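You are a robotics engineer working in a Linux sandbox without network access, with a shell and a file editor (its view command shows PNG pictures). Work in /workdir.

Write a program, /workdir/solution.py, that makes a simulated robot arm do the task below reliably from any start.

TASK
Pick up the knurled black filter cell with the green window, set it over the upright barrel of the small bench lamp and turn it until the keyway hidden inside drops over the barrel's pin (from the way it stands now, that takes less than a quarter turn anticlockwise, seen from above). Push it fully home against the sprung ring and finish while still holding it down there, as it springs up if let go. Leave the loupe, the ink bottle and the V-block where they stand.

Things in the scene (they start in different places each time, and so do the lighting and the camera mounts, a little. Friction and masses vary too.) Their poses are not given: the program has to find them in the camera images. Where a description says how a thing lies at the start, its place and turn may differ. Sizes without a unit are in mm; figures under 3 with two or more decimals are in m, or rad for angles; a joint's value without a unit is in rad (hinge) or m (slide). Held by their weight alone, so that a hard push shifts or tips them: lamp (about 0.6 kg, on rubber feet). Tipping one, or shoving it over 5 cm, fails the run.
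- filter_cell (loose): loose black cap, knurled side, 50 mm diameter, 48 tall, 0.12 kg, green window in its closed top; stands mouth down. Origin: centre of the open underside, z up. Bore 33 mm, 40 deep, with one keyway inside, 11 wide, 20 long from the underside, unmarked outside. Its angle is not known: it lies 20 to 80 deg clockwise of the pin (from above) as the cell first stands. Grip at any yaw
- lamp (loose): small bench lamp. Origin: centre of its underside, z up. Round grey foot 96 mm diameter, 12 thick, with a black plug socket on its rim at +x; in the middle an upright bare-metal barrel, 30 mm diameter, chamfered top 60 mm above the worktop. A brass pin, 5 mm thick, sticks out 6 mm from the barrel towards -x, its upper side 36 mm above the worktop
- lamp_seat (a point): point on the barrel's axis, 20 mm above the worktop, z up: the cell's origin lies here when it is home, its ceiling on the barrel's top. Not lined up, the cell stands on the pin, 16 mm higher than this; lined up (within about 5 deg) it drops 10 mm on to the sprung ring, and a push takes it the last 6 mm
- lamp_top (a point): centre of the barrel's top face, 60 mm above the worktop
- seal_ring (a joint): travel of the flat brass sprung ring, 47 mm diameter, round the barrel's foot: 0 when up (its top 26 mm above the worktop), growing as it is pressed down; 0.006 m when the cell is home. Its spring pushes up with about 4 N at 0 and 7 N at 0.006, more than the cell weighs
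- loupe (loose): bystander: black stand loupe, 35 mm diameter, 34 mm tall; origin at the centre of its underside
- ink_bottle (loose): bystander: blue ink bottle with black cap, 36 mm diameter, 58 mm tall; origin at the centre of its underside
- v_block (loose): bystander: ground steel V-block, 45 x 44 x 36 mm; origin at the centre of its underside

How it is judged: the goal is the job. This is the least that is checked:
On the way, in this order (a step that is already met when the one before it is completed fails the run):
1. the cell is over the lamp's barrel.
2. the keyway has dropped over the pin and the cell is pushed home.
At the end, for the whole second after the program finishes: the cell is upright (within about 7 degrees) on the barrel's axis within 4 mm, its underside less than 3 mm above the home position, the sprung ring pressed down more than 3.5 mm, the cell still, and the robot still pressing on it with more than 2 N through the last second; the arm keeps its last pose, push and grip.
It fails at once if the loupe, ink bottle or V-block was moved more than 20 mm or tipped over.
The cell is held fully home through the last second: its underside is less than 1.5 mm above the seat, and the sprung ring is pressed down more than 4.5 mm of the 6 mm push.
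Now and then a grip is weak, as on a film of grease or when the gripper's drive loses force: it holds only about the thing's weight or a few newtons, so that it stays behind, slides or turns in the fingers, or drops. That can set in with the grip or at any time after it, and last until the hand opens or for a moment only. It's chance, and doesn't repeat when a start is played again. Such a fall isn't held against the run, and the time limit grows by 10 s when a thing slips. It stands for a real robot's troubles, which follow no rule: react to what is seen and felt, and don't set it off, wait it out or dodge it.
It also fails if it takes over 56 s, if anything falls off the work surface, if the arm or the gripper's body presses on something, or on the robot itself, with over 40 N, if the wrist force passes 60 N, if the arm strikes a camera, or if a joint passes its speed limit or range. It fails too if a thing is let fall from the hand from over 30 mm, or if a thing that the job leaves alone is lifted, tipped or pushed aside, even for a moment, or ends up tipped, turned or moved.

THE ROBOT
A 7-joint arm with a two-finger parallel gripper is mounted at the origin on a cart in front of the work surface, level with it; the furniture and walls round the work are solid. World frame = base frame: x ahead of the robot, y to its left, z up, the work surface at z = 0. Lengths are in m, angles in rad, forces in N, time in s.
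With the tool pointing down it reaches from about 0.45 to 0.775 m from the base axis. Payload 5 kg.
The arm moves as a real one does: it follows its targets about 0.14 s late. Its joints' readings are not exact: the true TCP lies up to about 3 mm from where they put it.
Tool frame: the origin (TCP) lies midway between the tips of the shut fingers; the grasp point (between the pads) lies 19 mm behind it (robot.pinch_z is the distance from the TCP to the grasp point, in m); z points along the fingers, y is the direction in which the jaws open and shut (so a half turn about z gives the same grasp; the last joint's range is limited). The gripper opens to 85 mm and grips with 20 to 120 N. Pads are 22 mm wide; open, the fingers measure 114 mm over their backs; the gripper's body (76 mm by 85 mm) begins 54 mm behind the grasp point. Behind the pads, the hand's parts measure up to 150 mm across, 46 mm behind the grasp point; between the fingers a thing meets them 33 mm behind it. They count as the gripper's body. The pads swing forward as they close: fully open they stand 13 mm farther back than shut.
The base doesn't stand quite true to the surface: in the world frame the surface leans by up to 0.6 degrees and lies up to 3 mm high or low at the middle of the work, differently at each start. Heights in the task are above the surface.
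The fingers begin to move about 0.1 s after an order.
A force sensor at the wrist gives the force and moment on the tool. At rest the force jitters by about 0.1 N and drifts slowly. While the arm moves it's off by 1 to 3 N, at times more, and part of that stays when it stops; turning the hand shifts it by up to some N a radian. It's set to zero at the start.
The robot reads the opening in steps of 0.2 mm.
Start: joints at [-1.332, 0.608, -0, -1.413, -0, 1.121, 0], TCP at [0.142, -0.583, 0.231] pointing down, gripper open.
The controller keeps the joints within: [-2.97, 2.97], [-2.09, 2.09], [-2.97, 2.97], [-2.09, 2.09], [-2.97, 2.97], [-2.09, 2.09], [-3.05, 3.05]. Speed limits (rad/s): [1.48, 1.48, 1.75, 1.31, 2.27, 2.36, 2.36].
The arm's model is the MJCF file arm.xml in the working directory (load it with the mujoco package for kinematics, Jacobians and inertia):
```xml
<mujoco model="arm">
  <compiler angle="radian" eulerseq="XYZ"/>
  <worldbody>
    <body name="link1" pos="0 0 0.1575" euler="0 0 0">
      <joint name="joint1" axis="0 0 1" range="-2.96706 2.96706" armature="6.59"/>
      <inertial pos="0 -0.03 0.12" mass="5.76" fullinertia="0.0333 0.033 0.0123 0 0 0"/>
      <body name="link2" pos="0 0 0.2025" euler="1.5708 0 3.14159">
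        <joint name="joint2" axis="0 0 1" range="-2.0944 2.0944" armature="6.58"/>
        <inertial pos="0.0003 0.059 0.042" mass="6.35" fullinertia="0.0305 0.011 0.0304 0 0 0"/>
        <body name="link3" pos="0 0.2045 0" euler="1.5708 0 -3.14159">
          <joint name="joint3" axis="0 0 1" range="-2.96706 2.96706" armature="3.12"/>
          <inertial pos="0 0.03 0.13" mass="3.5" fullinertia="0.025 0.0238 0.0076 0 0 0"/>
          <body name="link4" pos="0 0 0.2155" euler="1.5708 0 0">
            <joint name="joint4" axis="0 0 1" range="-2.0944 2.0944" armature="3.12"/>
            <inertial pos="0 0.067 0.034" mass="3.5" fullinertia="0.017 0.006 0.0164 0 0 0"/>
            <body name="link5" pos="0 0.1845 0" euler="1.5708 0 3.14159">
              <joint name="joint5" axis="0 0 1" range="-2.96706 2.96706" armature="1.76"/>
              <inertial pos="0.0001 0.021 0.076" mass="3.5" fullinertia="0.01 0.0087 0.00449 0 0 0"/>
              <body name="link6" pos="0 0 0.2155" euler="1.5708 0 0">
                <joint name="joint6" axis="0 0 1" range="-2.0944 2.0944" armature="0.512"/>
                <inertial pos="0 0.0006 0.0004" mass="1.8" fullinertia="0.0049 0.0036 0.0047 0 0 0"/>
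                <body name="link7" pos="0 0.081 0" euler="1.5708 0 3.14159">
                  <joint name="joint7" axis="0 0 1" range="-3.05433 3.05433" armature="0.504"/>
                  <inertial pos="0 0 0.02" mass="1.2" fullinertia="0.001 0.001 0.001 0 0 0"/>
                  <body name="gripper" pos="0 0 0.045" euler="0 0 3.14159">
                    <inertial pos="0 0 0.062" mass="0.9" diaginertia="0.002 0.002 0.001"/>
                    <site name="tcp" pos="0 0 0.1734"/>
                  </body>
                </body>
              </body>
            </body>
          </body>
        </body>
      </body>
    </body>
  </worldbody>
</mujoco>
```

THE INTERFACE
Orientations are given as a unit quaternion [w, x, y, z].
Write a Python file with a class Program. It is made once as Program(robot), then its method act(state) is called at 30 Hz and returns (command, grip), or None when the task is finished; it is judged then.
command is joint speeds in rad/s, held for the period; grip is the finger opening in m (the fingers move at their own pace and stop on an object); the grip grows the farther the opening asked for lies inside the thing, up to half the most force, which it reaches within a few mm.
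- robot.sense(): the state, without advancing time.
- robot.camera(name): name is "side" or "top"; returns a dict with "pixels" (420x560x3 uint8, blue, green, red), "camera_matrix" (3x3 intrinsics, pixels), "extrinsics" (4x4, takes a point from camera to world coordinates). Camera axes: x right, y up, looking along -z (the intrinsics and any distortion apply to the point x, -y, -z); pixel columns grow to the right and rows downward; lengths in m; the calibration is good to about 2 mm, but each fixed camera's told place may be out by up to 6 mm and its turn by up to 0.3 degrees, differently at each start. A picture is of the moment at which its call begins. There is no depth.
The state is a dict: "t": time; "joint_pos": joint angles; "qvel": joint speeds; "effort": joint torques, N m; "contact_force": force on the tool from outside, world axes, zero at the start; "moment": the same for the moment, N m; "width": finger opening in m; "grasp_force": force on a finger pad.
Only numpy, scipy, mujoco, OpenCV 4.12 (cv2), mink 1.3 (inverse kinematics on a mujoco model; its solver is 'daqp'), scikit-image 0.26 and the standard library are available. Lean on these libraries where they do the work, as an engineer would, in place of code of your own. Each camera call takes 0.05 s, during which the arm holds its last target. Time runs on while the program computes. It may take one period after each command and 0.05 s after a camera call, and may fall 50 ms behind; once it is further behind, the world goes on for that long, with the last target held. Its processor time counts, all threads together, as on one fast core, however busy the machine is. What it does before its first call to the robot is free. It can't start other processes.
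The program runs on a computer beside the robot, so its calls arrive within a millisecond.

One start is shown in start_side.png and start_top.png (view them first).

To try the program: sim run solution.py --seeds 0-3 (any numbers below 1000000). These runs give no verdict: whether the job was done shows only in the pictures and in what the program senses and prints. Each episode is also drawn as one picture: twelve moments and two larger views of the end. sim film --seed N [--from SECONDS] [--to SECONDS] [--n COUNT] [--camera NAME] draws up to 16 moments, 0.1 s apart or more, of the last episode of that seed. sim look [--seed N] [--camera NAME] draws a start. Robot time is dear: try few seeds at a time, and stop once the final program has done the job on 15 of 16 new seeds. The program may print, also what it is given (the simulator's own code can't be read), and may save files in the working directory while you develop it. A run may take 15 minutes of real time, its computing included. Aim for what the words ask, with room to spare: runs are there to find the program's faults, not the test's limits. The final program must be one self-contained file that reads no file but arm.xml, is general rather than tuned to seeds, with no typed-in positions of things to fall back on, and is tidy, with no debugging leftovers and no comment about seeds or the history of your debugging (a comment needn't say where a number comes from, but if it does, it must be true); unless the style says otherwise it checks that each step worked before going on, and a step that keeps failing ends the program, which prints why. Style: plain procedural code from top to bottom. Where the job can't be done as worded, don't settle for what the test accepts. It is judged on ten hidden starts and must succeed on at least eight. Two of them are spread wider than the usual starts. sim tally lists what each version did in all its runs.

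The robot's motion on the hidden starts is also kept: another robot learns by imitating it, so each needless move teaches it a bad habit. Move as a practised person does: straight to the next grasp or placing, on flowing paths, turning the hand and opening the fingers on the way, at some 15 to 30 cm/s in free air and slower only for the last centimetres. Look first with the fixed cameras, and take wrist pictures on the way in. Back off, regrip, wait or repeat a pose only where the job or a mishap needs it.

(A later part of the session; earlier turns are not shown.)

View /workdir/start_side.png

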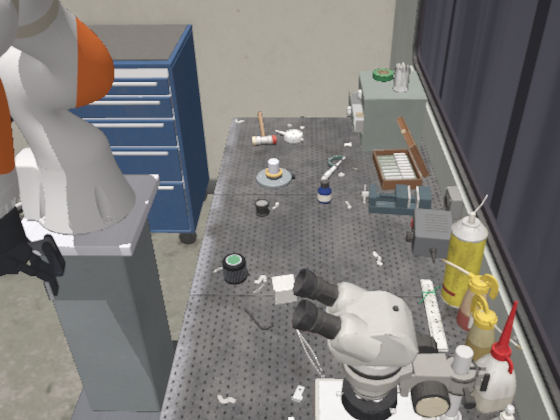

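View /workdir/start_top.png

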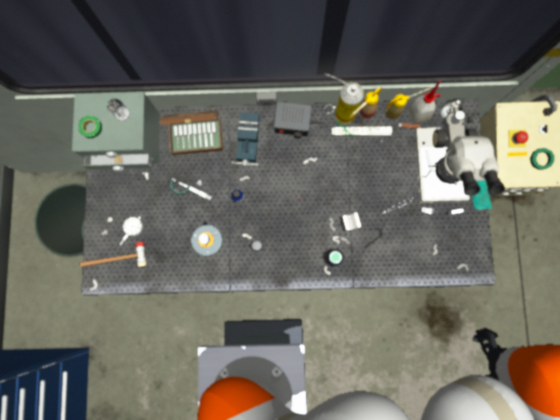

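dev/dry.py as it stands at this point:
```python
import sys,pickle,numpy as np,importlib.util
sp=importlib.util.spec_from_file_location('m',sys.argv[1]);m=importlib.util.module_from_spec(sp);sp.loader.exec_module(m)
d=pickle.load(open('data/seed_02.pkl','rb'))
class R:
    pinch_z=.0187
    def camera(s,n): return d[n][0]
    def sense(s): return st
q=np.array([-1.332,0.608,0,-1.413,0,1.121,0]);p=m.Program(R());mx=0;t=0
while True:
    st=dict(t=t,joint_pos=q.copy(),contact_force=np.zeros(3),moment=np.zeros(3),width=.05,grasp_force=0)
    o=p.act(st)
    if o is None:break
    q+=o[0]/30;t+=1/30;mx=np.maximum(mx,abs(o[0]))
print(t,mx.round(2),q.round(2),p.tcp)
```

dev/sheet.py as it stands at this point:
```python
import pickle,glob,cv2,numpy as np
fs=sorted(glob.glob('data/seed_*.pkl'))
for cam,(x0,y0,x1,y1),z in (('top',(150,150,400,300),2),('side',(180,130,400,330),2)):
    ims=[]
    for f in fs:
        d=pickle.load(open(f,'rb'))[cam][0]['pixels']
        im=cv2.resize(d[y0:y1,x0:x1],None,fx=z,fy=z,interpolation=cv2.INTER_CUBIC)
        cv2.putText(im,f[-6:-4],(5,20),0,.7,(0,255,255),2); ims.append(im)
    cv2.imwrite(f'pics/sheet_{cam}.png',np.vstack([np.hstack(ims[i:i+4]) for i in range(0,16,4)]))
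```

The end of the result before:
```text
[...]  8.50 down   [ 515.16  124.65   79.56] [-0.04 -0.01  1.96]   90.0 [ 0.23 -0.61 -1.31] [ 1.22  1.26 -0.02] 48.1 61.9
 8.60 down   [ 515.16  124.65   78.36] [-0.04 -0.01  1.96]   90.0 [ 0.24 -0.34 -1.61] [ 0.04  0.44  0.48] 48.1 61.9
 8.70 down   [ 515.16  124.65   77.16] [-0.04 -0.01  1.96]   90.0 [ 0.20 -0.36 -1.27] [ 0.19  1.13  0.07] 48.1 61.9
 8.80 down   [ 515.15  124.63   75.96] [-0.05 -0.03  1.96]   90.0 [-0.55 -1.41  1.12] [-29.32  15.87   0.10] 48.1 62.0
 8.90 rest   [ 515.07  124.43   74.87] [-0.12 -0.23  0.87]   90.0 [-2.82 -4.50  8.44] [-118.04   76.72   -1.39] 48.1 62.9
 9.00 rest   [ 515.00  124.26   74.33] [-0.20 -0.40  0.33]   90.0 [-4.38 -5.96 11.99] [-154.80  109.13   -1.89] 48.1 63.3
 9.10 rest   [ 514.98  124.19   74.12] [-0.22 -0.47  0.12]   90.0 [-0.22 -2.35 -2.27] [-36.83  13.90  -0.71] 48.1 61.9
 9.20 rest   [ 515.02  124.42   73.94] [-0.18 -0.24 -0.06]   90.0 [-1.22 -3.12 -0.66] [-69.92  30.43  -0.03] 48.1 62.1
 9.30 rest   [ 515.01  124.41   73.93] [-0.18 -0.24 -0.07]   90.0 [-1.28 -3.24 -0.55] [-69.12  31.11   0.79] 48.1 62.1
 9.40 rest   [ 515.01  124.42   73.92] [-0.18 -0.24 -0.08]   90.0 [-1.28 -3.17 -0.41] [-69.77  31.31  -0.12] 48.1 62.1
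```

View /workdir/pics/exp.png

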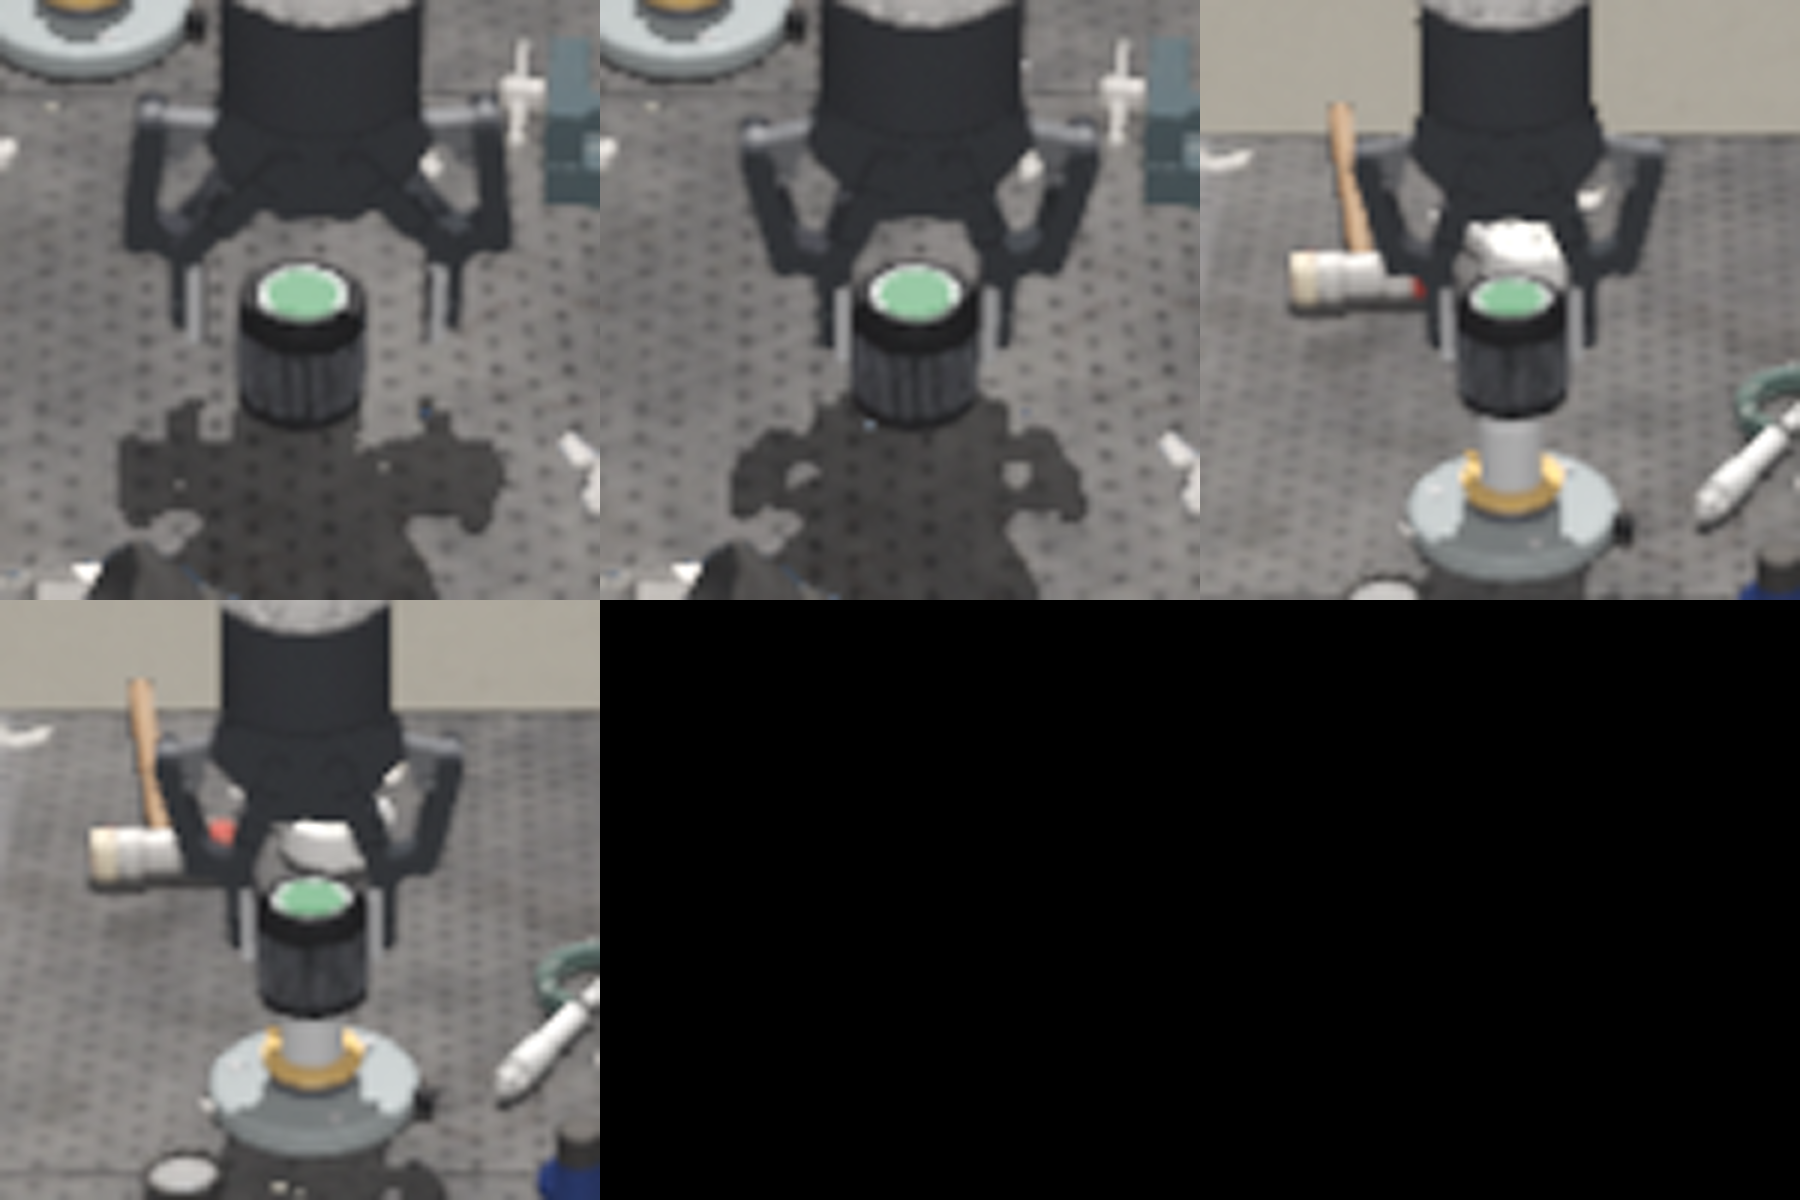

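```bash
cd /workdir; cat > solution.py <<'E'
"""Put the filter cell on the lamp's barrel, turn it on to the pin and hold it home.

The fixed cameras find the cell and the lamp; the wrist sensor guides the rest.
Every function that moves the arm is a generator that yields one command a period.
Lengths are in m, angles in rad, forces in N. A cell's "level" is the height of its underside.
"""
from types import SimpleNamespace

import cv2
import mink
import mujoco
import numpy as np
from scipy.ndimage import gaussian_filter1d, map_coordinates
from scipy.optimize import least_squares

DT = 1 / 30
TRIES = 4

# The things.
CELL_HEIGHT, WINDOW_RADIUS = 0.048, 0.0183
FOOT_HEIGHT, FOOT_RADIUS = 0.012, 0.0475
BARREL_TOP, BARREL_RADIUS = 0.060, 0.015
RING_LEVEL, PIN_LEVEL, HOME_LEVEL = 0.026, 0.036, 0.020

# The hand. Yaw is the direction in which the jaws open.
OPEN, AJAR, SHUT = 0.078, 0.064, 0.040
GRIP_HEIGHT = 0.018             # TCP above the cell's underside
BEST_YAW = np.radians(-15)      # leaves the window in the side camera's sight
LEVER = 0.21                    # wrist sensor to the cell's mouth

# The motion.
SPEED, ACCEL, BRAKE = 0.28, 0.7, 0.35
JOINT_SPEED = 0.8 * np.array([1.48, 1.48, 1.75, 1.31, 2.27, 2.36, 2.36])
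INNER_REACH = 0.46
CARRY_LEVEL, HOVER_LEVEL = 0.088, 0.068
SERVO_LAG = 0.10
TURN_RATE = np.radians(30)
TOUCH, LIGHT_PUSH, FULL_PUSH, BUMP = 2.0, 5.0, 15.0, 15.0


class Failed(Exception):
    """A step could not be done; the message says why."""


# ---------------------------------------------------------------- seeing

def to_pixels(cam, points):
    pose = cam["extrinsics"]
    seen = ((points - pose[:3, 3]) @ pose[:3, :3] * [1, -1, -1]) @ cam["camera_matrix"].T
    return seen[..., :2] / seen[..., 2:]


def to_plane(cam, pixels, height):
    """Where the rays through the pixels (n x 2) meet a level plane."""
    pose = cam["extrinsics"]
    rays = np.c_[pixels, np.ones(len(pixels))] @ np.linalg.inv(cam["camera_matrix"]).T
    rays = (rays * [1, -1, -1]) @ pose[:3, :3].T
    return pose[:2, 3] + rays[:, :2] * (height - pose[2, 3]) / rays[:, 2:]


def fit_disc(cam, guess, height, radius, margin):
    """Fit a level bright disc to its rim. Gives its centre and the share of the rim seen."""
    grey = cv2.cvtColor(cam["pixels"], cv2.COLOR_BGR2GRAY)
    angles = np.linspace(0, 2 * np.pi, 48, endpoint=False)
    spokes = np.c_[np.cos(angles), np.sin(angles), np.zeros_like(angles)]
    radii = radius + np.linspace(-margin, margin, 33)
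    design = np.c_[spokes[:, :2], np.ones_like(angles)]
    centre = np.r_[guess, height]
    for _ in range(3):
        uv = to_pixels(cam, centre + spokes[:, None] * radii[:, None])
        shades = map_coordinates(grey, [uv[..., 1], uv[..., 0]], output=float, order=1)
        falls = np.maximum(-np.diff(shades), 0)
        falls = np.maximum(falls - 0.3 * falls.max(1, keepdims=True), 0) + 1e-9
        rim = falls @ (radii[1:] + radii[:-1]) / 2 / falls.sum(1)
        sharp = falls.sum(1) > 10
        scale = sharp * np.linalg.norm(uv[:, -1] - uv[:, 0], axis=1) / (2 * margin)
        fit = least_squares(lambda x: scale * (design @ x + radius - rim), np.zeros(3),
                            lambda x: scale[:, None] * design,
                            loss="soft_l1", f_scale=0.2, x_scale=1e-3, max_nfev=10)
        centre[:2] += fit.x[:2]
    right_size = abs(fit.x[2]) < 0.0025
    return centre[:2], right_size * np.mean(sharp & (np.abs(fit.fun) < 0.4))


def best_disc(cam, guesses, height, radius, margin, share):
    fits = [fit_disc(cam, guess, height, radius, margin) for guess in guesses]
    centre, seen = max(fits, key=lambda fit: fit[1], default=(None, 0))
    return centre if seen >= share else None


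def patches(cam, mask, height):
    """The places of the mask's patches that lie within the arm's reach."""
    _, _, stats, centres = cv2.connectedComponentsWithStats(mask.astype(np.uint8))
    places = to_plane(cam, centres[1:][stats[1:, cv2.CC_STAT_AREA] >= 10], height)
    return [p for p in places if p[0] > 0.3 and 0.35 < np.hypot(*p) < 0.82]


def find_window(cam, level, near=None, within=None):
    """The cell's axis, from the bright bezel round its green window, or None."""
    blue, green, red = cv2.split(cam["pixels"].astype(np.int16))
    guesses = patches(cam, green - np.maximum(red, blue) > 18, level + CELL_HEIGHT)
    if near is not None:
        guesses = [p for p in guesses if np.linalg.norm(p - near) < within]
    return best_disc(cam, guesses, level + CELL_HEIGHT, WINDOW_RADIUS, 0.007, 0.55)


def find_foot(top, contrast, last_seen):
    """The lamp's axis, from the grey foot round its brass ring, or None."""
    brass = np.minimum(contrast[..., 1], contrast[..., 2]) - contrast[..., 0] > 35
    brass = cv2.morphologyEx(brass.astype(np.uint8), cv2.MORPH_CLOSE, np.ones((9, 9), np.uint8))
    guesses = patches(top, brass, RING_LEVEL) + last_seen
    return best_disc(top, guesses, FOOT_HEIGHT, FOOT_RADIUS, 0.012, 0.6)


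def find_barrel(side, guess):
    """The barrel's top as the side camera places it, or None if foot and top don't agree."""
    foot, _ = fit_disc(side, guess, FOOT_HEIGHT, FOOT_RADIUS, 0.014)
    barrel = best_disc(side, [foot], BARREL_TOP, BARREL_RADIUS, 0.007, 0.5)
    return barrel if barrel is not None and np.linalg.norm(barrel - foot) < 0.003 else None


def sight_cell(side, barrel, level):
    """For a cell near the barrel's axis: the step across the line of sight that would
    bring it on to the axis, and its true level. None if it can't be seen."""
    window = None if barrel is None else find_window(side, level, barrel, 0.06)
    if window is None:
        return None
    eye = side["extrinsics"][:3, 3]
    ray = np.r_[window, level + CELL_HEIGHT] - eye
    nearest = eye + ray * ((barrel - eye[:2]) @ ray[:2]) / (ray[:2] @ ray[:2])
    return barrel - nearest[:2], nearest[2] - CELL_HEIGHT


def choose_yaw(top, contrast, cell):
    """The yaw nearest the best one that keeps the open fingers off the cell's neighbours."""
    standing = (contrast.min(2) > 18) | (contrast[..., 0] - contrast[..., 2] > 15)
    standing = cv2.morphologyEx(standing.astype(np.uint8), cv2.MORPH_OPEN,
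                                cv2.getStructuringElement(cv2.MORPH_ELLIPSE, (7, 7)))
    spots = to_plane(top, np.argwhere(standing)[:, ::-1], 0.035) - cell
    distances = np.linalg.norm(spots, axis=1)
    spots = spots[(distances > 0.032) & (distances < 0.12)]
    yaws = BEST_YAW + np.radians(np.arange(-75, 100, 5))
    along = np.abs(spots @ [np.cos(yaws), np.sin(yaws)])
    across = np.abs(spots @ [-np.sin(yaws), np.cos(yaws)])
    gaps = np.hypot(np.maximum(along - 0.057, 0), np.maximum(across - 0.013, 0))
    gaps = gaps.min(0, initial=0.02)
    return yaws[np.argmax(gaps - 0.004 * np.abs(yaws - BEST_YAW))]


def survey(robot, before=None):
    """Find the cell and the lamp. The top camera gives the step from one to the other;
    where the side camera sees them too, the two cameras' mounting errors are averaged."""
    top, side = robot.camera("top"), robot.camera("side")
    contrast = top["pixels"].astype(np.int16) - cv2.medianBlur(top["pixels"], 71)
    lamp = find_foot(top, contrast, [before.lamp] if before else [])
    if lamp is None:
        raise Failed("the lamp is not to be seen")
    on_lamp = find_window(top, PIN_LEVEL, lamp, 0.015) is not None
    level = PIN_LEVEL if on_lamp else 0.0
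    cell = find_window(top, level)
    if cell is None:
        raise Failed("no cell is to be seen standing window up")

    side_cell = None if on_lamp else find_window(side, level, cell, 0.04)
    apart = np.zeros(2) if side_cell is None else side_cell - cell
    barrel = before.barrel if on_lamp and before else find_barrel(side, lamp + apart)
    if side_cell is None and barrel is not None:
        apart = barrel - lamp
    sighting = sight_cell(side, barrel, level) if on_lamp else None
    if sighting is not None and sighting[1] > (PIN_LEVEL + BARREL_TOP) / 2:
        level = BARREL_TOP
    bias = before.bias if before else apart * [0.5, 0.25]
    return SimpleNamespace(cell=cell + bias, lamp=lamp + bias, bias=bias, level=level,
                           side_cell=side_cell, barrel=barrel,
                           yaw=BEST_YAW if on_lamp else choose_yaw(top, contrast, cell))


# ---------------------------------------------------------------- moving

def make_arm(robot):
    model = mujoco.MjModel.from_xml_path("arm.xml")
    elbow_up = mink.PostureTask(model, cost=[0, 0, 0.02, 0, 0, 0, 0])
    elbow_up.set_target(np.zeros(7))
    speeds = {model.joint(j).name: limit for j, limit in enumerate(JOINT_SPEED)}
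    return SimpleNamespace(
        robot=robot, state=None, grip=OPEN, hang=GRIP_HEIGHT,
        target=mink.Configuration(model), actual=mink.Configuration(model),
        tasks=[mink.FrameTask("tcp", "site", position_cost=1.0, orientation_cost=0.1), elbow_up],
        limits=[mink.ConfigurationLimit(model, min_distance_from_limits=0.015),
                mink.VelocityLimit(model, speeds)],
        pos=None, yaw=None, zero=np.zeros(6))


def tool_pose(arm):
    arm.actual.update(arm.state["joint_pos"])
    return arm.actual.get_transform_frame_to_world("tcp", "site")


def cell_level(arm):
    return tool_pose(arm).translation()[2] - arm.hang


def wrench(arm):
    return np.r_[arm.state["contact_force"], arm.state["moment"]] - arm.zero


def holding(arm):
    return SHUT + 0.005 < arm.state["width"] < 0.055


def command(arm, lead=0.0):
    """The joint speeds that take the tool, pointing down, to arm.pos and arm.yaw."""
    turn = mink.SO3.from_z_radians(arm.yaw + np.pi / 2) @ mink.SO3.from_y_radians(np.pi)
    arm.tasks[0].set_target(mink.SE3.from_rotation_and_translation(turn, arm.pos + lead))
    speeds = mink.solve_ik(arm.target, arm.tasks, DT, "daqp", damping=1e-6, limits=arm.limits)
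    arm.target.integrate_inplace(speeds, DT)
    return speeds, arm.grip


def pause(arm, seconds):
    """Hold the target. Gives the wrench as it was towards the end."""
    felt = []
    for _ in range(round(seconds / DT)):
        yield command(arm)
        felt.append(wrench(arm))
    return np.mean(felt[-4:], axis=0)


def plan(corners, least_time):
    """Points a period apart along a path through the corners, rounded off."""
    def lengths(points):
        return np.r_[0, np.cumsum(np.linalg.norm(np.diff(points, axis=0), axis=1) + 1e-9)]

    def sample(at, marks, points):
        return np.column_stack([np.interp(at, marks, axis) for axis in points.T])

    along = lengths(corners)
    path = sample(np.linspace(0, along[-1], int(along[-1] / 0.001) + 10), along, corners)
    reach = np.hypot(path[:, 0], path[:, 1])
    least = np.minimum(INNER_REACH, np.linspace(reach[0], reach[-1], len(path)))
    path[:, :2] *= np.maximum(1, least / reach)[:, None]
    path = np.pad(path, ((80, 80), (0, 0)), "reflect", reflect_type="odd")
    path = gaussian_filter1d(path, 20, axis=0)[80:-80]
    along = lengths(path)
    speed = np.sqrt(np.minimum(2 * ACCEL * along, 2 * BRAKE * (along[-1] - along)))
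    speed = np.minimum(speed, SPEED)
    times = np.r_[0, np.cumsum(2 * np.diff(along) / (speed[1:] + speed[:-1]))]
    steps = int(max(times[-1], least_time) / DT) + 1
    return sample(np.linspace(0, times[-1], steps + 1)[1:], times, path)


def travel(arm, corners, yaw, carrying=False):
    """Move through free air, turning the hand on the way. False if the cell is lost."""
    start_yaw = arm.yaw
    path = plan(np.array([arm.pos, *corners]), 1.3 * abs(yaw - start_yaw))
    for step, point in enumerate(path, 1):
        if np.linalg.norm(wrench(arm)[:3]) > BUMP and step > 8:
            arm.pos = tool_pose(arm).translation()
            yield from pause(arm, 0.2)
            raise Failed("the hand ran into something")
        if carrying and not holding(arm):
            return False
        done = min(1, step / (0.75 * len(path)))
        arm.pos, arm.yaw = point, start_yaw + (yaw - start_yaw) * done ** 2 * (3 - 2 * done)
        yield command(arm)
    return True


def comply(arm, push, speed, turn_rate=None):
    """One period of sinking at the speed until the push is felt, while giving way sideways
    and, unless turning, in yaw. The moment shows a side force more cleanly than the force."""
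    felt = wrench(arm)
    aside = np.array([-felt[4], felt[3]]) / LEVER
    aside *= max(0, 1 - 0.3 / (np.linalg.norm(aside) + 1e-9))
    rise = -speed if felt[2] < TOUCH else np.clip(0.0007 * (felt[2] - push), -speed, speed)
    velocity = np.r_[np.clip(0.0015 * aside, -0.01, 0.01), rise]
    if turn_rate is None:
        twist = felt[5] - np.clip(felt[5], -0.03, 0.03)
        turn_rate = np.clip(1.5 * twist, -0.2, 0.2)
    arm.pos = arm.pos + velocity * DT
    arm.yaw += turn_rate * DT
    return command(arm, SERVO_LAG * velocity)


def sink(arm, push, lowest, speed):
    """Lower the cell until it stands firm against the push. Gives the rows (level, force)
    felt on the way, or None if the hand lost the cell or went on down to the lowest level."""
    trace = []
    for _ in range(round(8 / DT)):
        level = cell_level(arm)
        if level < lowest or not holding(arm):
            return None
        trace.append((level, wrench(arm)[2]))
        last = np.array(trace[-6:])
        if len(last) == 6 and last[:, 1].min() > 0.75 * push and np.ptp(last[:, 0]) < 0.0003:
            return np.array(trace)
        yield comply(arm, push, speed(level))
    return None


# ---------------------------------------------------------------- the job

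def close_fingers(arm, on_lamp):
    """Grip the cell; on the lamp, let it draw the hand on to its axis. True if held firmly."""
    arm.grip, arm.hang = SHUT, GRIP_HEIGHT
    firm = 0
    for _ in range(round(1.2 / DT)):
        yield comply(arm, 0, 0) if on_lamp else command(arm)
        firm = firm + 1 if holding(arm) and arm.state["grasp_force"] > 25 else 0
        if firm == 3:
            return True
    return False


def pick(arm, scene):
    """Grip the cell where it stands. True if held."""
    arm.grip = OPEN
    corners = [np.r_[scene.cell, scene.level + GRIP_HEIGHT]]
    if np.linalg.norm(arm.pos[:2] - scene.cell) > 0.01:
        corners.insert(0, np.r_[scene.cell, scene.level + 0.125])
    yield from travel(arm, corners, scene.yaw)
    if not (yield from close_fingers(arm, scene.level > 0)):
        return False
    if scene.side_cell is not None:
        # The jaws have drawn the cell to their middle; the cameras were out by that much.
        now = find_window(arm.robot.camera("side"), 0.0, scene.side_cell, 0.025)
        if now is not None:
            jaws = np.array([np.cos(arm.yaw), np.sin(arm.yaw)])
            trust = jaws * [1, 0.25]
            error = jaws * (trust @ (now - scene.side_cell)) / (trust @ jaws)
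            scene.lamp, scene.bias, scene.side_cell = scene.lamp - error, scene.bias - error, now
    return True


def carry(arm, scene):
    """Take the cell to just over the barrel and check its aim. False if it is lost."""
    high, low = CARRY_LEVEL + arm.hang, HOVER_LEVEL + arm.hang
    corners = [np.r_[arm.pos[:2], high], np.r_[scene.lamp, high], np.r_[scene.lamp, low]]
    if not (yield from travel(arm, corners, arm.yaw, carrying=True)):
        return False
    arm.zero = arm.zero + (yield from pause(arm, 0.3))
    tool = tool_pose(arm).translation()
    sighting = sight_cell(arm.robot.camera("side"), scene.barrel, tool[2] - arm.hang)
    if sighting is not None and np.linalg.norm(sighting[0]) < 0.015:
        step, level = sighting
        if abs(tool[2] - arm.hang - level) > 0.006:
            print("the cell has slid in the fingers")
            arm.hang = tool[2] - level
        aim = np.r_[tool[:2] + step, arm.pos[2] - 0.003]
        yield from travel(arm, [aim], arm.yaw)
    return holding(arm)


def fetch(arm):
    """Find the cell and bring it over the barrel, picking it up again if it gets away."""
    scene = survey(arm.robot)
    for attempt in range(TRIES):
        if attempt:
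            print("the cell is not in the hand; looking for it")
            scene = yield from look_again(arm, scene)
        if (yield from pick(arm, scene)) and (scene.level > 0 or (yield from carry(arm, scene))):
            return scene
    raise Failed("the cell would not stay in the hand")


def look_again(arm, scene):
    """Open the hand and find the cell: in its old place, or with the arm out of the view."""
    arm.grip = OPEN
    yield from pause(arm, 0.5)
    if scene.side_cell is not None:
        now = find_window(arm.robot.camera("side"), 0.0, scene.side_cell, 0.012)
        if now is not None:
            scene.cell, scene.side_cell = scene.cell + now - scene.side_cell, now
            return scene
    aside = np.array([0.33, -0.39, 0.2])
    yield from travel(arm, [np.r_[arm.pos[:2], 0.16], aside], arm.yaw)
    arm.zero = arm.zero + (yield from pause(arm, 0.3))
    return survey(arm.robot, scene)


def set_on_barrel(arm):
    """Slide the cell down the barrel. True if it then stands on the pin, firmly held."""
    def speed(level):
        return 0.03 if PIN_LEVEL + 0.007 < level < BARREL_TOP - 0.006 else 0.013

    for _ in range(2 * TRIES):
        if (yield from sink(arm, LIGHT_PUSH, PIN_LEVEL - 0.007, speed)) is None:
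            return False
        if cell_level(arm) < (PIN_LEVEL + BARREL_TOP) / 2:
            return True
        # The rim rests on the barrel's top, and the barrel lies the way the load does.
        print("the rim is on the barrel's top; shifting")
        arm.pos = arm.pos - [0, 0, 0.0005]
        load = yield from pause(arm, 0.35)
        arm.pos = arm.pos + [0, 0, 0.003]
        load = load - (yield from pause(arm, 0.35))
        way = np.array([-load[4], load[3]]) - LEVER * load[:2]
        yield from travel(arm, [arm.pos + np.r_[0.003 * way / np.linalg.norm(way), 0]], arm.yaw)
    raise Failed("the bore would not go over the barrel")


def turn_to_keyway(arm, sweep):
    """Turn anticlockwise under a light push. True as soon as the cell sinks."""
    level, start_yaw, rate = cell_level(arm), arm.yaw, 0.0
    for _ in range(round(2 * sweep / TURN_RATE / DT)):
        if cell_level(arm) < level - 0.002:
            return True
        if not holding(arm) or arm.yaw - start_yaw > sweep or arm.target.q[6] < -2.9:
            return False
        rate = min(TURN_RATE, rate + 3 * DT) if wrench(arm)[2] > TOUCH else 0.0
        yield comply(arm, LIGHT_PUSH, 0.015, rate)
    return False


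def push_home(arm, start, drop):
    """Push down from the start level. True if the cell went the whole drop, met the spring
    and now stands firm; a cell that slides in the fingers feels different."""
    def speed(level):
        return 0.025 if level > start - drop + 0.008 else 0.012

    trace = yield from sink(arm, FULL_PUSH, start - drop - 0.004, speed)
    if trace is None or abs(start - trace[-1, 0] - drop) > 0.003:
        return False
    above, force = trace[:, 0] - trace[-1, 0], trace[:, 1]
    sprung = force[(above > 0.002) & (above < 0.005)]
    free = force[(above > 0.009) & (above < 0.013)]
    return len(sprung) > 0 and np.median(sprung) > 2.5 + (np.median(free) if len(free) else 0)


def regrip(arm, yaw):
    """Let the cell stand on the lamp and take a fresh grip of it. True if held."""
    arm.grip = AJAR
    yield from pause(arm, 0.35)
    yield from travel(arm, [np.r_[arm.pos[:2], PIN_LEVEL + GRIP_HEIGHT - 0.004]], yaw)
    arm.zero = arm.zero + (yield from pause(arm, 0.25))
    return (yield from close_fingers(arm, on_lamp=True))


def do_job(arm):
    pose = tool_pose(arm)
    jaws = -pose.rotation().as_matrix()[:, 1]
    arm.pos, arm.yaw = pose.translation(), np.arctan2(jaws[1], jaws[0])
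    arm.target.update(arm.state["joint_pos"])

    scene = yield from fetch(arm)
    on_pin = yield from set_on_barrel(arm)
    for attempt in range(TRIES + 1):
        if attempt:
            print("the cell is not home; taking a fresh grip")
            if not (yield from regrip(arm, scene.yaw)):
                continue
            # Let go, the cell stands on the ring, which yields, or on the pin, which doesn't.
            start = cell_level(arm)
            if (yield from push_home(arm, start, RING_LEVEL - HOME_LEVEL)):
                return
            on_pin = holding(arm) and cell_level(arm) > start - 0.003
        if on_pin:
            start = cell_level(arm)
            if (yield from turn_to_keyway(arm, np.radians(170 if attempt else 100))):
                if (yield from push_home(arm, start, PIN_LEVEL - HOME_LEVEL)):
                    return
    raise Failed("the cell would not go home")


class Program:
    def __init__(self, robot):
        self.arm = make_arm(robot)
        self.job = do_job(self.arm)

    def act(self, state):
        self.arm.state = state
        try:
            return next(self.job)
        except StopIteration:
            print("done: the cell is held home")
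        except Failed as reason:
            print("stopped:", reason)
        return None
E
cat > dev/vtest.py <<'E'
import sys,pickle,glob,time,numpy as np,cv2
sys.path.insert(0,'.')
import solution as S
np.set_printoptions(precision=1,suppress=True,linewidth=200)
ims=[]
for f in sorted(glob.glob(sys.argv[1] if len(sys.argv)>1 else 'data/seed_*.pkl')):
    d=pickle.load(open(f,'rb'))
    class R:
        def camera(s,n): return d[n][0]
    t=time.process_time()
    try: sc=S.survey(R())
    except S.Failed as e: print(f,e); continue
    t=time.process_time()-t; top=d['top'][0]; side=d['side'][0]
    q=lambda cam,p,*a: '--' if p is None else '%.2f'%S.fit_disc(cam,p,*a)[1]
    print(f[-8:-4],'%.2fs'%t,sc.cell*1e3,sc.lamp*1e3,'r %.0f %.0f'%(np.hypot(*sc.cell)*1e3,np.hypot(*sc.lamp)*1e3),sc.bias*1e3,'yaw %.0f'%np.degrees(sc.yaw),
      q(top,sc.cell-sc.bias,.048,.0183,.007),q(top,sc.lamp-sc.bias,.012,.0475,.012),q(side,sc.side_cell,.048,.0183,.007),q(side,sc.barrel,.06,.015,.007))
    c=S.to_pixels(top,np.r_[sc.cell-sc.bias,.035]); z=4; o=c.astype(int)-40
    im=cv2.resize(top['pixels'][o[1]:o[1]+80,o[0]:o[0]+80],None,fx=z,fy=z,interpolation=cv2.INTER_CUBIC)
    u=np.array([np.cos(sc.yaw),np.sin(sc.yaw)]);v=np.array([-u[1],u[0]])
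    P=np.array([np.r_[sc.cell-sc.bias+a*.053*u+b*.012*v,.035] for a,b in((1,1),(1,-1),(-1,-1),(-1,1))])
    cv2.polylines(im,[((S.to_pixels(top,P)-o+.5)*z).astype(np.int32)],True,(0,0,255)); cv2.putText(im,f[-8:-4],(5,20),0,.6,(0,255,255),2); ims.append(im)
while len(ims)%6: ims.append(ims[0]*0)
cv2.imwrite('pics/yaw.png',np.vstack([np.hstack(ims[i:i+6]) for i in range(0,len(ims),6)]))
E
python dev/vtest.py
cat > dev/dry.py <<'E'
import sys,pickle,glob,time,numpy as np
sys.path.insert(0,'.')
import solution as S
np.set_printoptions(precision=2,suppress=True,linewidth=200)
for f in sorted(glob.glob(sys.argv[1] if len(sys.argv)>1 else 'data/seed_*.pkl')):
    d=pickle.load(open(f,'rb'))
    class R:
        def camera(s,n): return d[n][0]
    q=np.array([-1.332,0.608,0,-1.413,0,1.121,0]);p=S.Program(R());mx=0;t=0;err=0;tilt=0;qm=0;c=time.process_time()
    while True:
        st=dict(t=t,joint_pos=q.copy(),contact_force=np.zeros(3),moment=np.zeros(3),width=.048,grasp_force=60)
        o=p.act(st); q+=o[0]/30;t+=1/30;mx=np.maximum(mx,abs(o[0])/S.JOINT_SPEED*.8);qm=np.maximum(qm,abs(q))
        T=p.arm.target.get_transform_frame_to_world('tcp','site'); err=max(err,np.linalg.norm((T.translation()-p.arm.pos)[:2])); tilt=max(tilt,np.arccos(-T.rotation().as_matrix()[2,2]))
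        if p.arm.grip==S.SHUT and p.job.gi_yieldfrom.__name__=='set_on_barrel' and p.arm.pos[2]<.05: break
    print(f[-8:-4],'%.1f'%t,mx,qm,'err %.2f tilt %.2f'%(err*1e3,np.degrees(tilt)),'cpu/tick %.1fms'%((time.process_time()-c)/t/30*1e3))
E
python dev/dry.py
```

View /workdir/pics/yaw.png

```text
d_00 0.12s [498.1   1.5] [473.5 116.5] r 498 488 [-3.4  1.5] yaw 15 1.00 1.00 1.00 0.92
d_01 0.13s [555.1 227.2] [512.3 -69.8] r 600 517 [ 4.1 -3.6] yaw -15 1.00 0.92 0.98 0.79
d_02 0.10s [ 613.4 -144.6] [519.9 124.4] r 630 535 [-1.   1.3] yaw -15 1.00 0.92 0.90 0.79
d_03 0.10s [489.1 121.6] [ 399.9 -148.2] r 504 426 [ 2.9 -2. ] yaw -15 1.00 1.00 0.96 0.83
d_04 0.09s [ 502.7 -176.6] [496.1 101. ] r 533 506 [ 1.5 -0.2] yaw -15 1.00 1.00 0.98 0.85
d_05 0.07s [406.2 250.6] [ 460.2 -189.7] r 477 498 [-3.1  2.9] yaw -30 1.00 1.00 0.83 0.79
d_06 0.08s [ 552.2 -244.5] [418.6 134.2] r 604 440 [1.7 2.5] yaw -20 1.00 0.98 0.98 0.92
d_07 0.10s [511.6 210.9] [ 411.3 -153. ] r 553 439 [-3.   2.1] yaw -15 1.00 1.00 0.98 0.90
d_08 0.08s [ 504.5 -205.9] [475.4 241.3] r 545 533 [ 1.3 -1.4] yaw -15 1.00 1.00 0.96 0.75
d_09 0.15s [631.6  44.8] [ 543.1 -122.4] r 633 557 [-6.6  0. ] yaw -15 1.00 1.00 0.96 0.92
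d_10 0.17s [ 457.1 -252. ] [496.  180.6] r 522 528 [-1.2  2.4] yaw -15 1.00 1.00 1.00 0.92
d_11 0.18s [ 489.6 -181. ] [413.1  64.6] r 522 418 [4.2 0.6] yaw -15 1.00 0.88 0.98 0.69
d_12 0.10s [543.6 145.4] [ 546.8 -306.8] r 563 627 [-4.  -0.8] yaw -60 1.00 1.00 0.98 --
d_13 0.10s [416.9 232.4] [519.2 -99.5] r 477 529 [-4.4  1.8] yaw -15 1.00 0.96 0.85 0.83
d_14 0.10s [441.9  39.3] [568.5 -42.5] r 444 570 [-0.  -3.7] yaw -15 1.00 1.00 1.00 0.77
d_15 0.10s [ 572.3 -235.6] [480.6 122. ] r 619 496 [ 0.2 -2. ] yaw -15 1.00 0.94 1.00 0.92
d_00 7.5 [0.41 0.37 0.   0.49 0.   0.24 0.25] [1.33 0.77 0.   1.93 0.   1.12 1.55] err 0.11 tilt 0.00 cpu/tick 0.7ms
d_01 9.0 [0.41 0.37 0.   0.52 0.   0.19 0.36] [1.33 0.92 0.   1.92 0.   1.12 2.22] err 0.14 tilt 0.00 cpu/tick 0.5ms
d_02 7.9 [0.35 0.33 0.   0.39 0.   0.18 0.35] [1.33 0.97 0.   1.72 0.   1.12 2.07] err 0.13 tilt 0.00 cpu/tick 0.7ms
d_03 8.5 [0.41 0.39 0.   0.53 0.   0.23 0.37] [1.33 0.78 0.   2.05 0.   1.12 2.08] err 0.15 tilt 0.00 cpu/tick 0.6ms
d_04 7.5 [0.38 0.35 0.   0.39 0.   0.22 0.37] [1.33 0.82 0.   1.83 0.   1.12 2.03] err 0.14 tilt 0.00 cpu/tick 0.6ms
d_05 9.6 [0.41 0.39 0.   0.59 0.   0.24 0.4 ] [1.33 0.75 0.   1.95 0.   1.12 2.65] err 0.15 tilt 0.00 cpu/tick 0.5ms
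d_06 8.0 [0.41 0.37 0.   0.48 0.   0.19 0.39] [1.33 0.92 0.   2.01 0.   1.12 2.23] err 0.14 tilt 0.00 cpu/tick 0.6ms
d_07 9.2 [0.41 0.37 0.   0.54 0.   0.21 0.36] [1.33 0.85 0.   2.01 0.   1.12 2.22] err 0.14 tilt 0.00 cpu/tick 0.6ms
d_08 8.1 [0.38 0.35 0.   0.37 0.   0.21 0.37] [1.33 0.83 0.   1.86 0.   1.12 2.3 ] err 0.14 tilt 0.00 cpu/tick 0.5ms
d_09 8.1 [0.4  0.34 0.   0.47 0.   0.18 0.36] [1.33 0.97 0.   1.88 0.   1.12 1.9 ] err 0.13 tilt 0.00 cpu/tick 0.6ms
d_10 7.8 [0.39 0.36 0.   0.37 0.   0.22 0.38] [1.33 0.8  0.   1.89 0.   1.12 2.18] err 0.15 tilt 0.00 cpu/tick 0.6ms
d_11 7.4 [0.4  0.38 0.   0.4  0.   0.22 0.38] [1.33 0.8  0.   2.07 0.   1.12 1.99] err 0.15 tilt 0.00 cpu/tick 0.7ms
d_12 9.2 [0.41 0.35 0.   0.51 0.   0.21 0.53] [1.33 0.91 0.   1.93 0.   1.12 2.88] err 0.19 tilt 0.00 cpu/tick 0.5ms
d_13 9.2 [0.41 0.39 0.   0.59 0.   0.25 0.36] [1.33 0.75 0.   1.94 0.   1.12 2.34] err 0.14 tilt 0.00 cpu/tick 0.6ms
d_14 7.7 [0.4  0.38 0.   0.54 0.   0.27 0.37] [1.33 0.82 0.   1.99 0.   1.12 1.92] err 0.15 tilt 0.00 cpu/tick 0.6ms
d_15 7.9 [0.36 0.35 0.   0.43 0.   0.18 0.36] [1.33 0.95 0.   1.84 0.   1.12 2.08] err 0.13 tilt 0.00 cpu/tick 0.6ms
/workdir/dev/dry.py:13: RuntimeWarning: invalid value encountered in arccos
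  T=p.arm.target.get_transform_frame_to_world('tcp','site'); err=max(err,np.linalg.norm((T.translation()-p.arm.pos)[:2])); tilt=max(tilt,np.arccos(-T.rotation().as_matrix()[2,2]))
```

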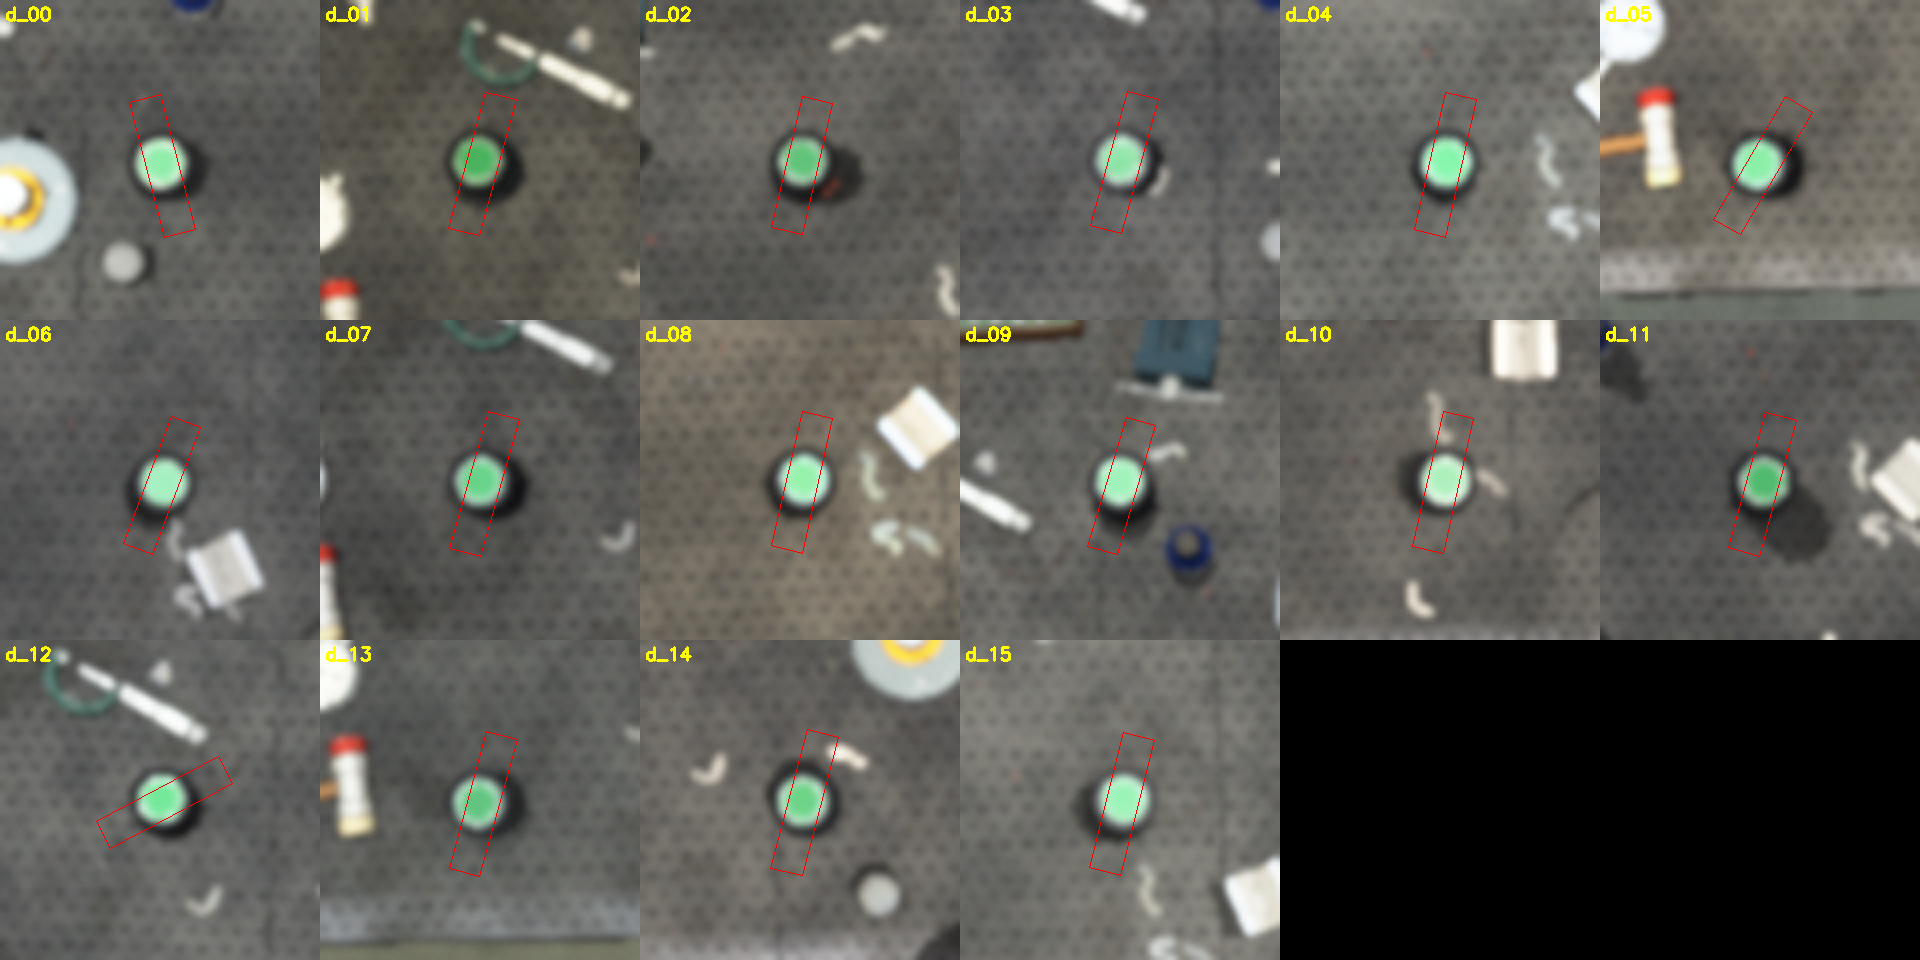

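```bash
cd /workdir; python - <<'E'
s=open('solution.py').read()
s=s.replace('''BEST_YAW = np.radians(-15)      # leaves the window in the side camera's sight
''','')
s=s.replace('''def choose_yaw(top, contrast, cell):
    """The yaw nearest the best one that keeps the open fingers off the cell's neighbours."""''','''def choose_yaw(top, contrast, cell, lamp):
    """A yaw that keeps the open fingers off the cell's neighbours and the last joint in range.
    Yaw 0 is preferred, as it leaves the window in the side camera's sight."""''')
s=s.replace('''    yaws = BEST_YAW + np.radians(np.arange(-75, 100, 5))
''','''    yaws = np.radians(np.arange(-90, 91, 5))
    yaws = yaws[yaws > max(np.arctan2(y, x) for x, y in (cell, lamp)) - np.radians(78)]
''')
s=s.replace("gaps - 0.004 * np.abs(yaws - BEST_YAW)","gaps - 0.008 * yaws ** 2").replace("initial=0.02)","initial=0.018)")
s=s.replace("yaw=BEST_YAW if on_lamp else choose_yaw(top, contrast, cell))","yaw=0.0 if on_lamp else choose_yaw(top, contrast, cell, lamp))")
open('solution.py','w').write(s)
E
cat > dev/tail.py <<'E'

import pickle
_P=Program
_sight=sight_cell
def sight_cell(side,barrel,level):
    r=_sight(side,barrel,level); print('  sight',None if r is None else (np.round(r[0]*1e3,1),round((r[1]-level)*1e3,1))); return r
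def _chain(g):
    o=[]
    while g is not None: o.append(g.__name__); g=g.gi_yieldfrom
    return '/'.join(o[1:])
def inject(s,st,tag,out): return out
#INJECT
class Program(_P):
    def __init__(s,robot):
        s.r=robot; s.log=[]; s.pics=[]; s.end=None; s.first={}
        class W:
            def camera(_,n):
                c=robot.camera(n); s.pics.append((s.arm.state['t'],n,c,tool_pose(s.arm).translation())); return c
        _P.__init__(s,W())
    def act(s,st):
        a=s.arm
        if s.end is None:
            out=_P.act(s,st); tag=_chain(s.job)
            if out is None: s.end=st['t']; s.f_end=wrench(a)[2]
            else: out=inject(s,st,tag,out)
        if s.end is not None:
            a.state=st; out=(np.zeros(7),a.grip); tag='after'
        s.log.append(dict(st,tag=tag,tcp=tool_pose(a).translation(),p=a.pos.copy(),yaw=a.yaw,w=wrench(a),level=cell_level(a),cmd=out[0]))
        if s.end is not None and st['t']>s.end+1.0:
            side=a.robot.camera('side'); s0=s.pics[1][2]; name='%06d'%int(side['extrinsics'][0,3]*1e6)
            pickle.dump((s.log,s.pics),open('data/run_%s.pkl'%name,'wb'))
            L=s.log; pick_=lambda k:[l for l in L if k in l['tag']]
            msg='  %s t=%.1f Fend %.1f->%.1f level %.1f'%(name,s.end,s.f_end,wrench(a)[2],cell_level(a)*1e3)
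            for k in 'set_on','turn_to','push_home':
                x=pick_(k)
                if x: msg+=' | %s %.1fs dxy %s Fz %.1f Fl %.1f Mz %.2f lv %.1f dyaw %.0f'%(k,len(x)/30,np.round((x[-1]['tcp']-x[0]['tcp'])[:2]*1e3,1),max(l['w'][2] for l in x),max(np.hypot(*l['w'][3:5]) for l in x)/.21,max(abs(l['w'][5]) for l in x),x[-1]['level']*1e3,np.degrees(x[-1]['yaw']-x[0]['yaw']))
            print(msg); return None
        return out
E
cat > dev/go.sh <<'E'
#!/bin/bash
# usage: go.sh seeds [inject file]
cd /workdir
python - "$2" <<'P'
import sys
t=open('dev/tail.py').read()
if sys.argv[1]: t=t.replace('#INJECT',open(sys.argv[1]).read())
open('dev/logged.py','w').write(open('solution.py').read()+t)
P
sim run dev/logged.py --seeds $1
E
chmod +x dev/go.sh
cat > dev/show.py <<'E'
import sys,glob,pickle,numpy as np
np.set_printoptions(precision=2,suppress=True,linewidth=220,floatmode='fixed',sign=' ')
log,pics=pickle.load(open('data/run_%s.pkl'%sys.argv[1],'rb')); t0,t1,n=float(sys.argv[2]),float(sys.argv[3]),int(sys.argv[4])
for l in [l for l in log if t0<=l['t']<=t1][::n]: print('%5.2f %-26s'%(l['t'],l['tag'][-26:]),l['tcp'][:2]*1e3,'%6.2f %6.1f'%(l['level']*1e3,np.degrees(l['yaw'])),l['w'][:3],l['w'][3:]*100,'%.1f %.0f'%(l['width']*1e3,l['grasp_force']))
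E
python dev/vtest.py | cut -c1-110; dev/go.sh 0-3
```

```text
d_00 0.18s [498.1   1.5] [473.5 116.5] r 498 488 [-3.4  1.5] yaw 15 1.00 1.00 1.00 0.92
d_01 0.14s [555.1 227.2] [512.3 -69.8] r 600 517 [ 4.1 -3.6] yaw 0 1.00 0.92 0.98 0.79
d_02 0.11s [ 613.4 -144.6] [519.9 124.4] r 630 535 [-1.   1.3] yaw 0 1.00 0.92 0.90 0.79
d_03 0.11s [489.1 121.6] [ 399.9 -148.2] r 504 426 [ 2.9 -2. ] yaw 0 1.00 1.00 0.96 0.83
d_04 0.10s [ 502.7 -176.6] [496.1 101. ] r 533 506 [ 1.5 -0.2] yaw 0 1.00 1.00 0.98 0.85
d_05 0.08s [406.2 250.6] [ 460.2 -189.7] r 477 498 [-3.1  2.9] yaw -25 1.00 1.00 0.83 0.79
d_06 0.07s [ 552.2 -244.5] [418.6 134.2] r 604 440 [1.7 2.5] yaw -20 1.00 0.98 0.98 0.92
d_07 0.09s [511.6 210.9] [ 411.3 -153. ] r 553 439 [-3.   2.1] yaw 0 1.00 1.00 0.98 0.90
d_08 0.10s [ 504.5 -205.9] [475.4 241.3] r 545 533 [ 1.3 -1.4] yaw 0 1.00 1.00 0.96 0.75
d_09 0.10s [631.6  44.8] [ 543.1 -122.4] r 633 557 [-6.6  0. ] yaw 0 1.00 1.00 0.96 0.92
d_10 0.10s [ 457.1 -252. ] [496.  180.6] r 522 528 [-1.2  2.4] yaw 0 1.00 1.00 1.00 0.92
d_11 0.11s [ 489.6 -181. ] [413.1  64.6] r 522 418 [4.2 0.6] yaw 0 1.00 0.88 0.98 0.69
d_12 0.10s [543.6 145.4] [ 546.8 -306.8] r 563 627 [-4.  -0.8] yaw 45 1.00 1.00 0.98 --
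d_13 0.10s [416.9 232.4] [519.2 -99.5] r 477 529 [-4.4  1.8] yaw 0 1.00 0.96 0.85 0.83
d_14 0.10s [441.9  39.3] [568.5 -42.5] r 444 570 [-0.  -3.7] yaw 0 1.00 1.00 1.00 0.77
d_15 0.10s [ 572.3 -235.6] [480.6 122. ] r 619 496 [ 0.2 -2. ] yaw 0 1.00 0.94 1.00 0.92
seed 0: ran (47.05 s)
  peaks (forces smoothed over 0.04 s; joint_speed as a share of its limit): {'wrist_N': 37.18, 'joint_speed': 0.46}
  printed:
      sight (array([-0.9, -0.1]), np.float64(1.7))
    the cell is not home; taking a fresh grip
    the cell is not home; taking a fresh grip
    the cell is not home; taking a fresh grip
    the cell is not home; taking a fresh grip
    stopped: the cell would not go home
      555872 t=44.7 Fend 4.5->28.9 level 26.5 | set_on 2.3s dxy [-0.5 -0.4] Fz 1.2 Fl 1.5 Mz 0.02 lv 29.1 dyaw 0 | push_home 32.0s dxy [-17.2  -5.4] Fz 42.7 Fl 8.4 Mz 0.02 lv 26.8 dyaw 0
seed 1: stopped at 56.00 s: out of time (56.0 s)
  peaks (forces smoothed over 0.04 s; joint_speed as a share of its limit): {'wrist_N': 36.42, 'joint_speed': 0.63}
  printed:
      sight (array([0.8, 0. ]), np.float64(1.4))
    the cell is not home; taking a fresh grip
    the cell is not home; taking a fresh grip
    the cell is not home; taking a fresh grip
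    the cell is not home; taking a fresh grip
seed 2: stopped at 56.00 s: out of time (56.0 s)
  peaks (forces smoothed over 0.04 s; joint_speed as a share of its limit): {'wrist_N': 36.34, 'joint_speed': 0.58}
  printed:
      sight (array([-0.6, -0. ]), np.float64(1.5))
    the cell is not home; taking a fresh grip
    the cell is not home; taking a fresh grip
    the cell is not home; taking a fresh grip
    the cell is not home; taking a fresh grip
    stopped: the cell would not go home
seed 3: stopped at 56.00 s: out of time (56.0 s)
  peaks (forces smoothed over 0.04 s; joint_speed as a share of its limit): {'wrist_N': 41.75, 'joint_speed': 0.61}
  printed:
      sight (array([-0.6, -0.1]), np.float64(3.0))
    the cell is not home; taking a fresh grip
    the cell is not home; taking a fresh grip
    the cell is not home; taking a fresh grip
    the cell is not home; taking a fresh grip
seed 0 drawn, picture: /workdir/pics/film_24_0.png
seed 1 drawn, picture: /workdir/pics/film_24_1.png
seed 2 drawn, picture: /workdir/pics/film_24_2.png
seed 3 drawn, picture: /workdir/pics/film_24_3.png
4 run
```

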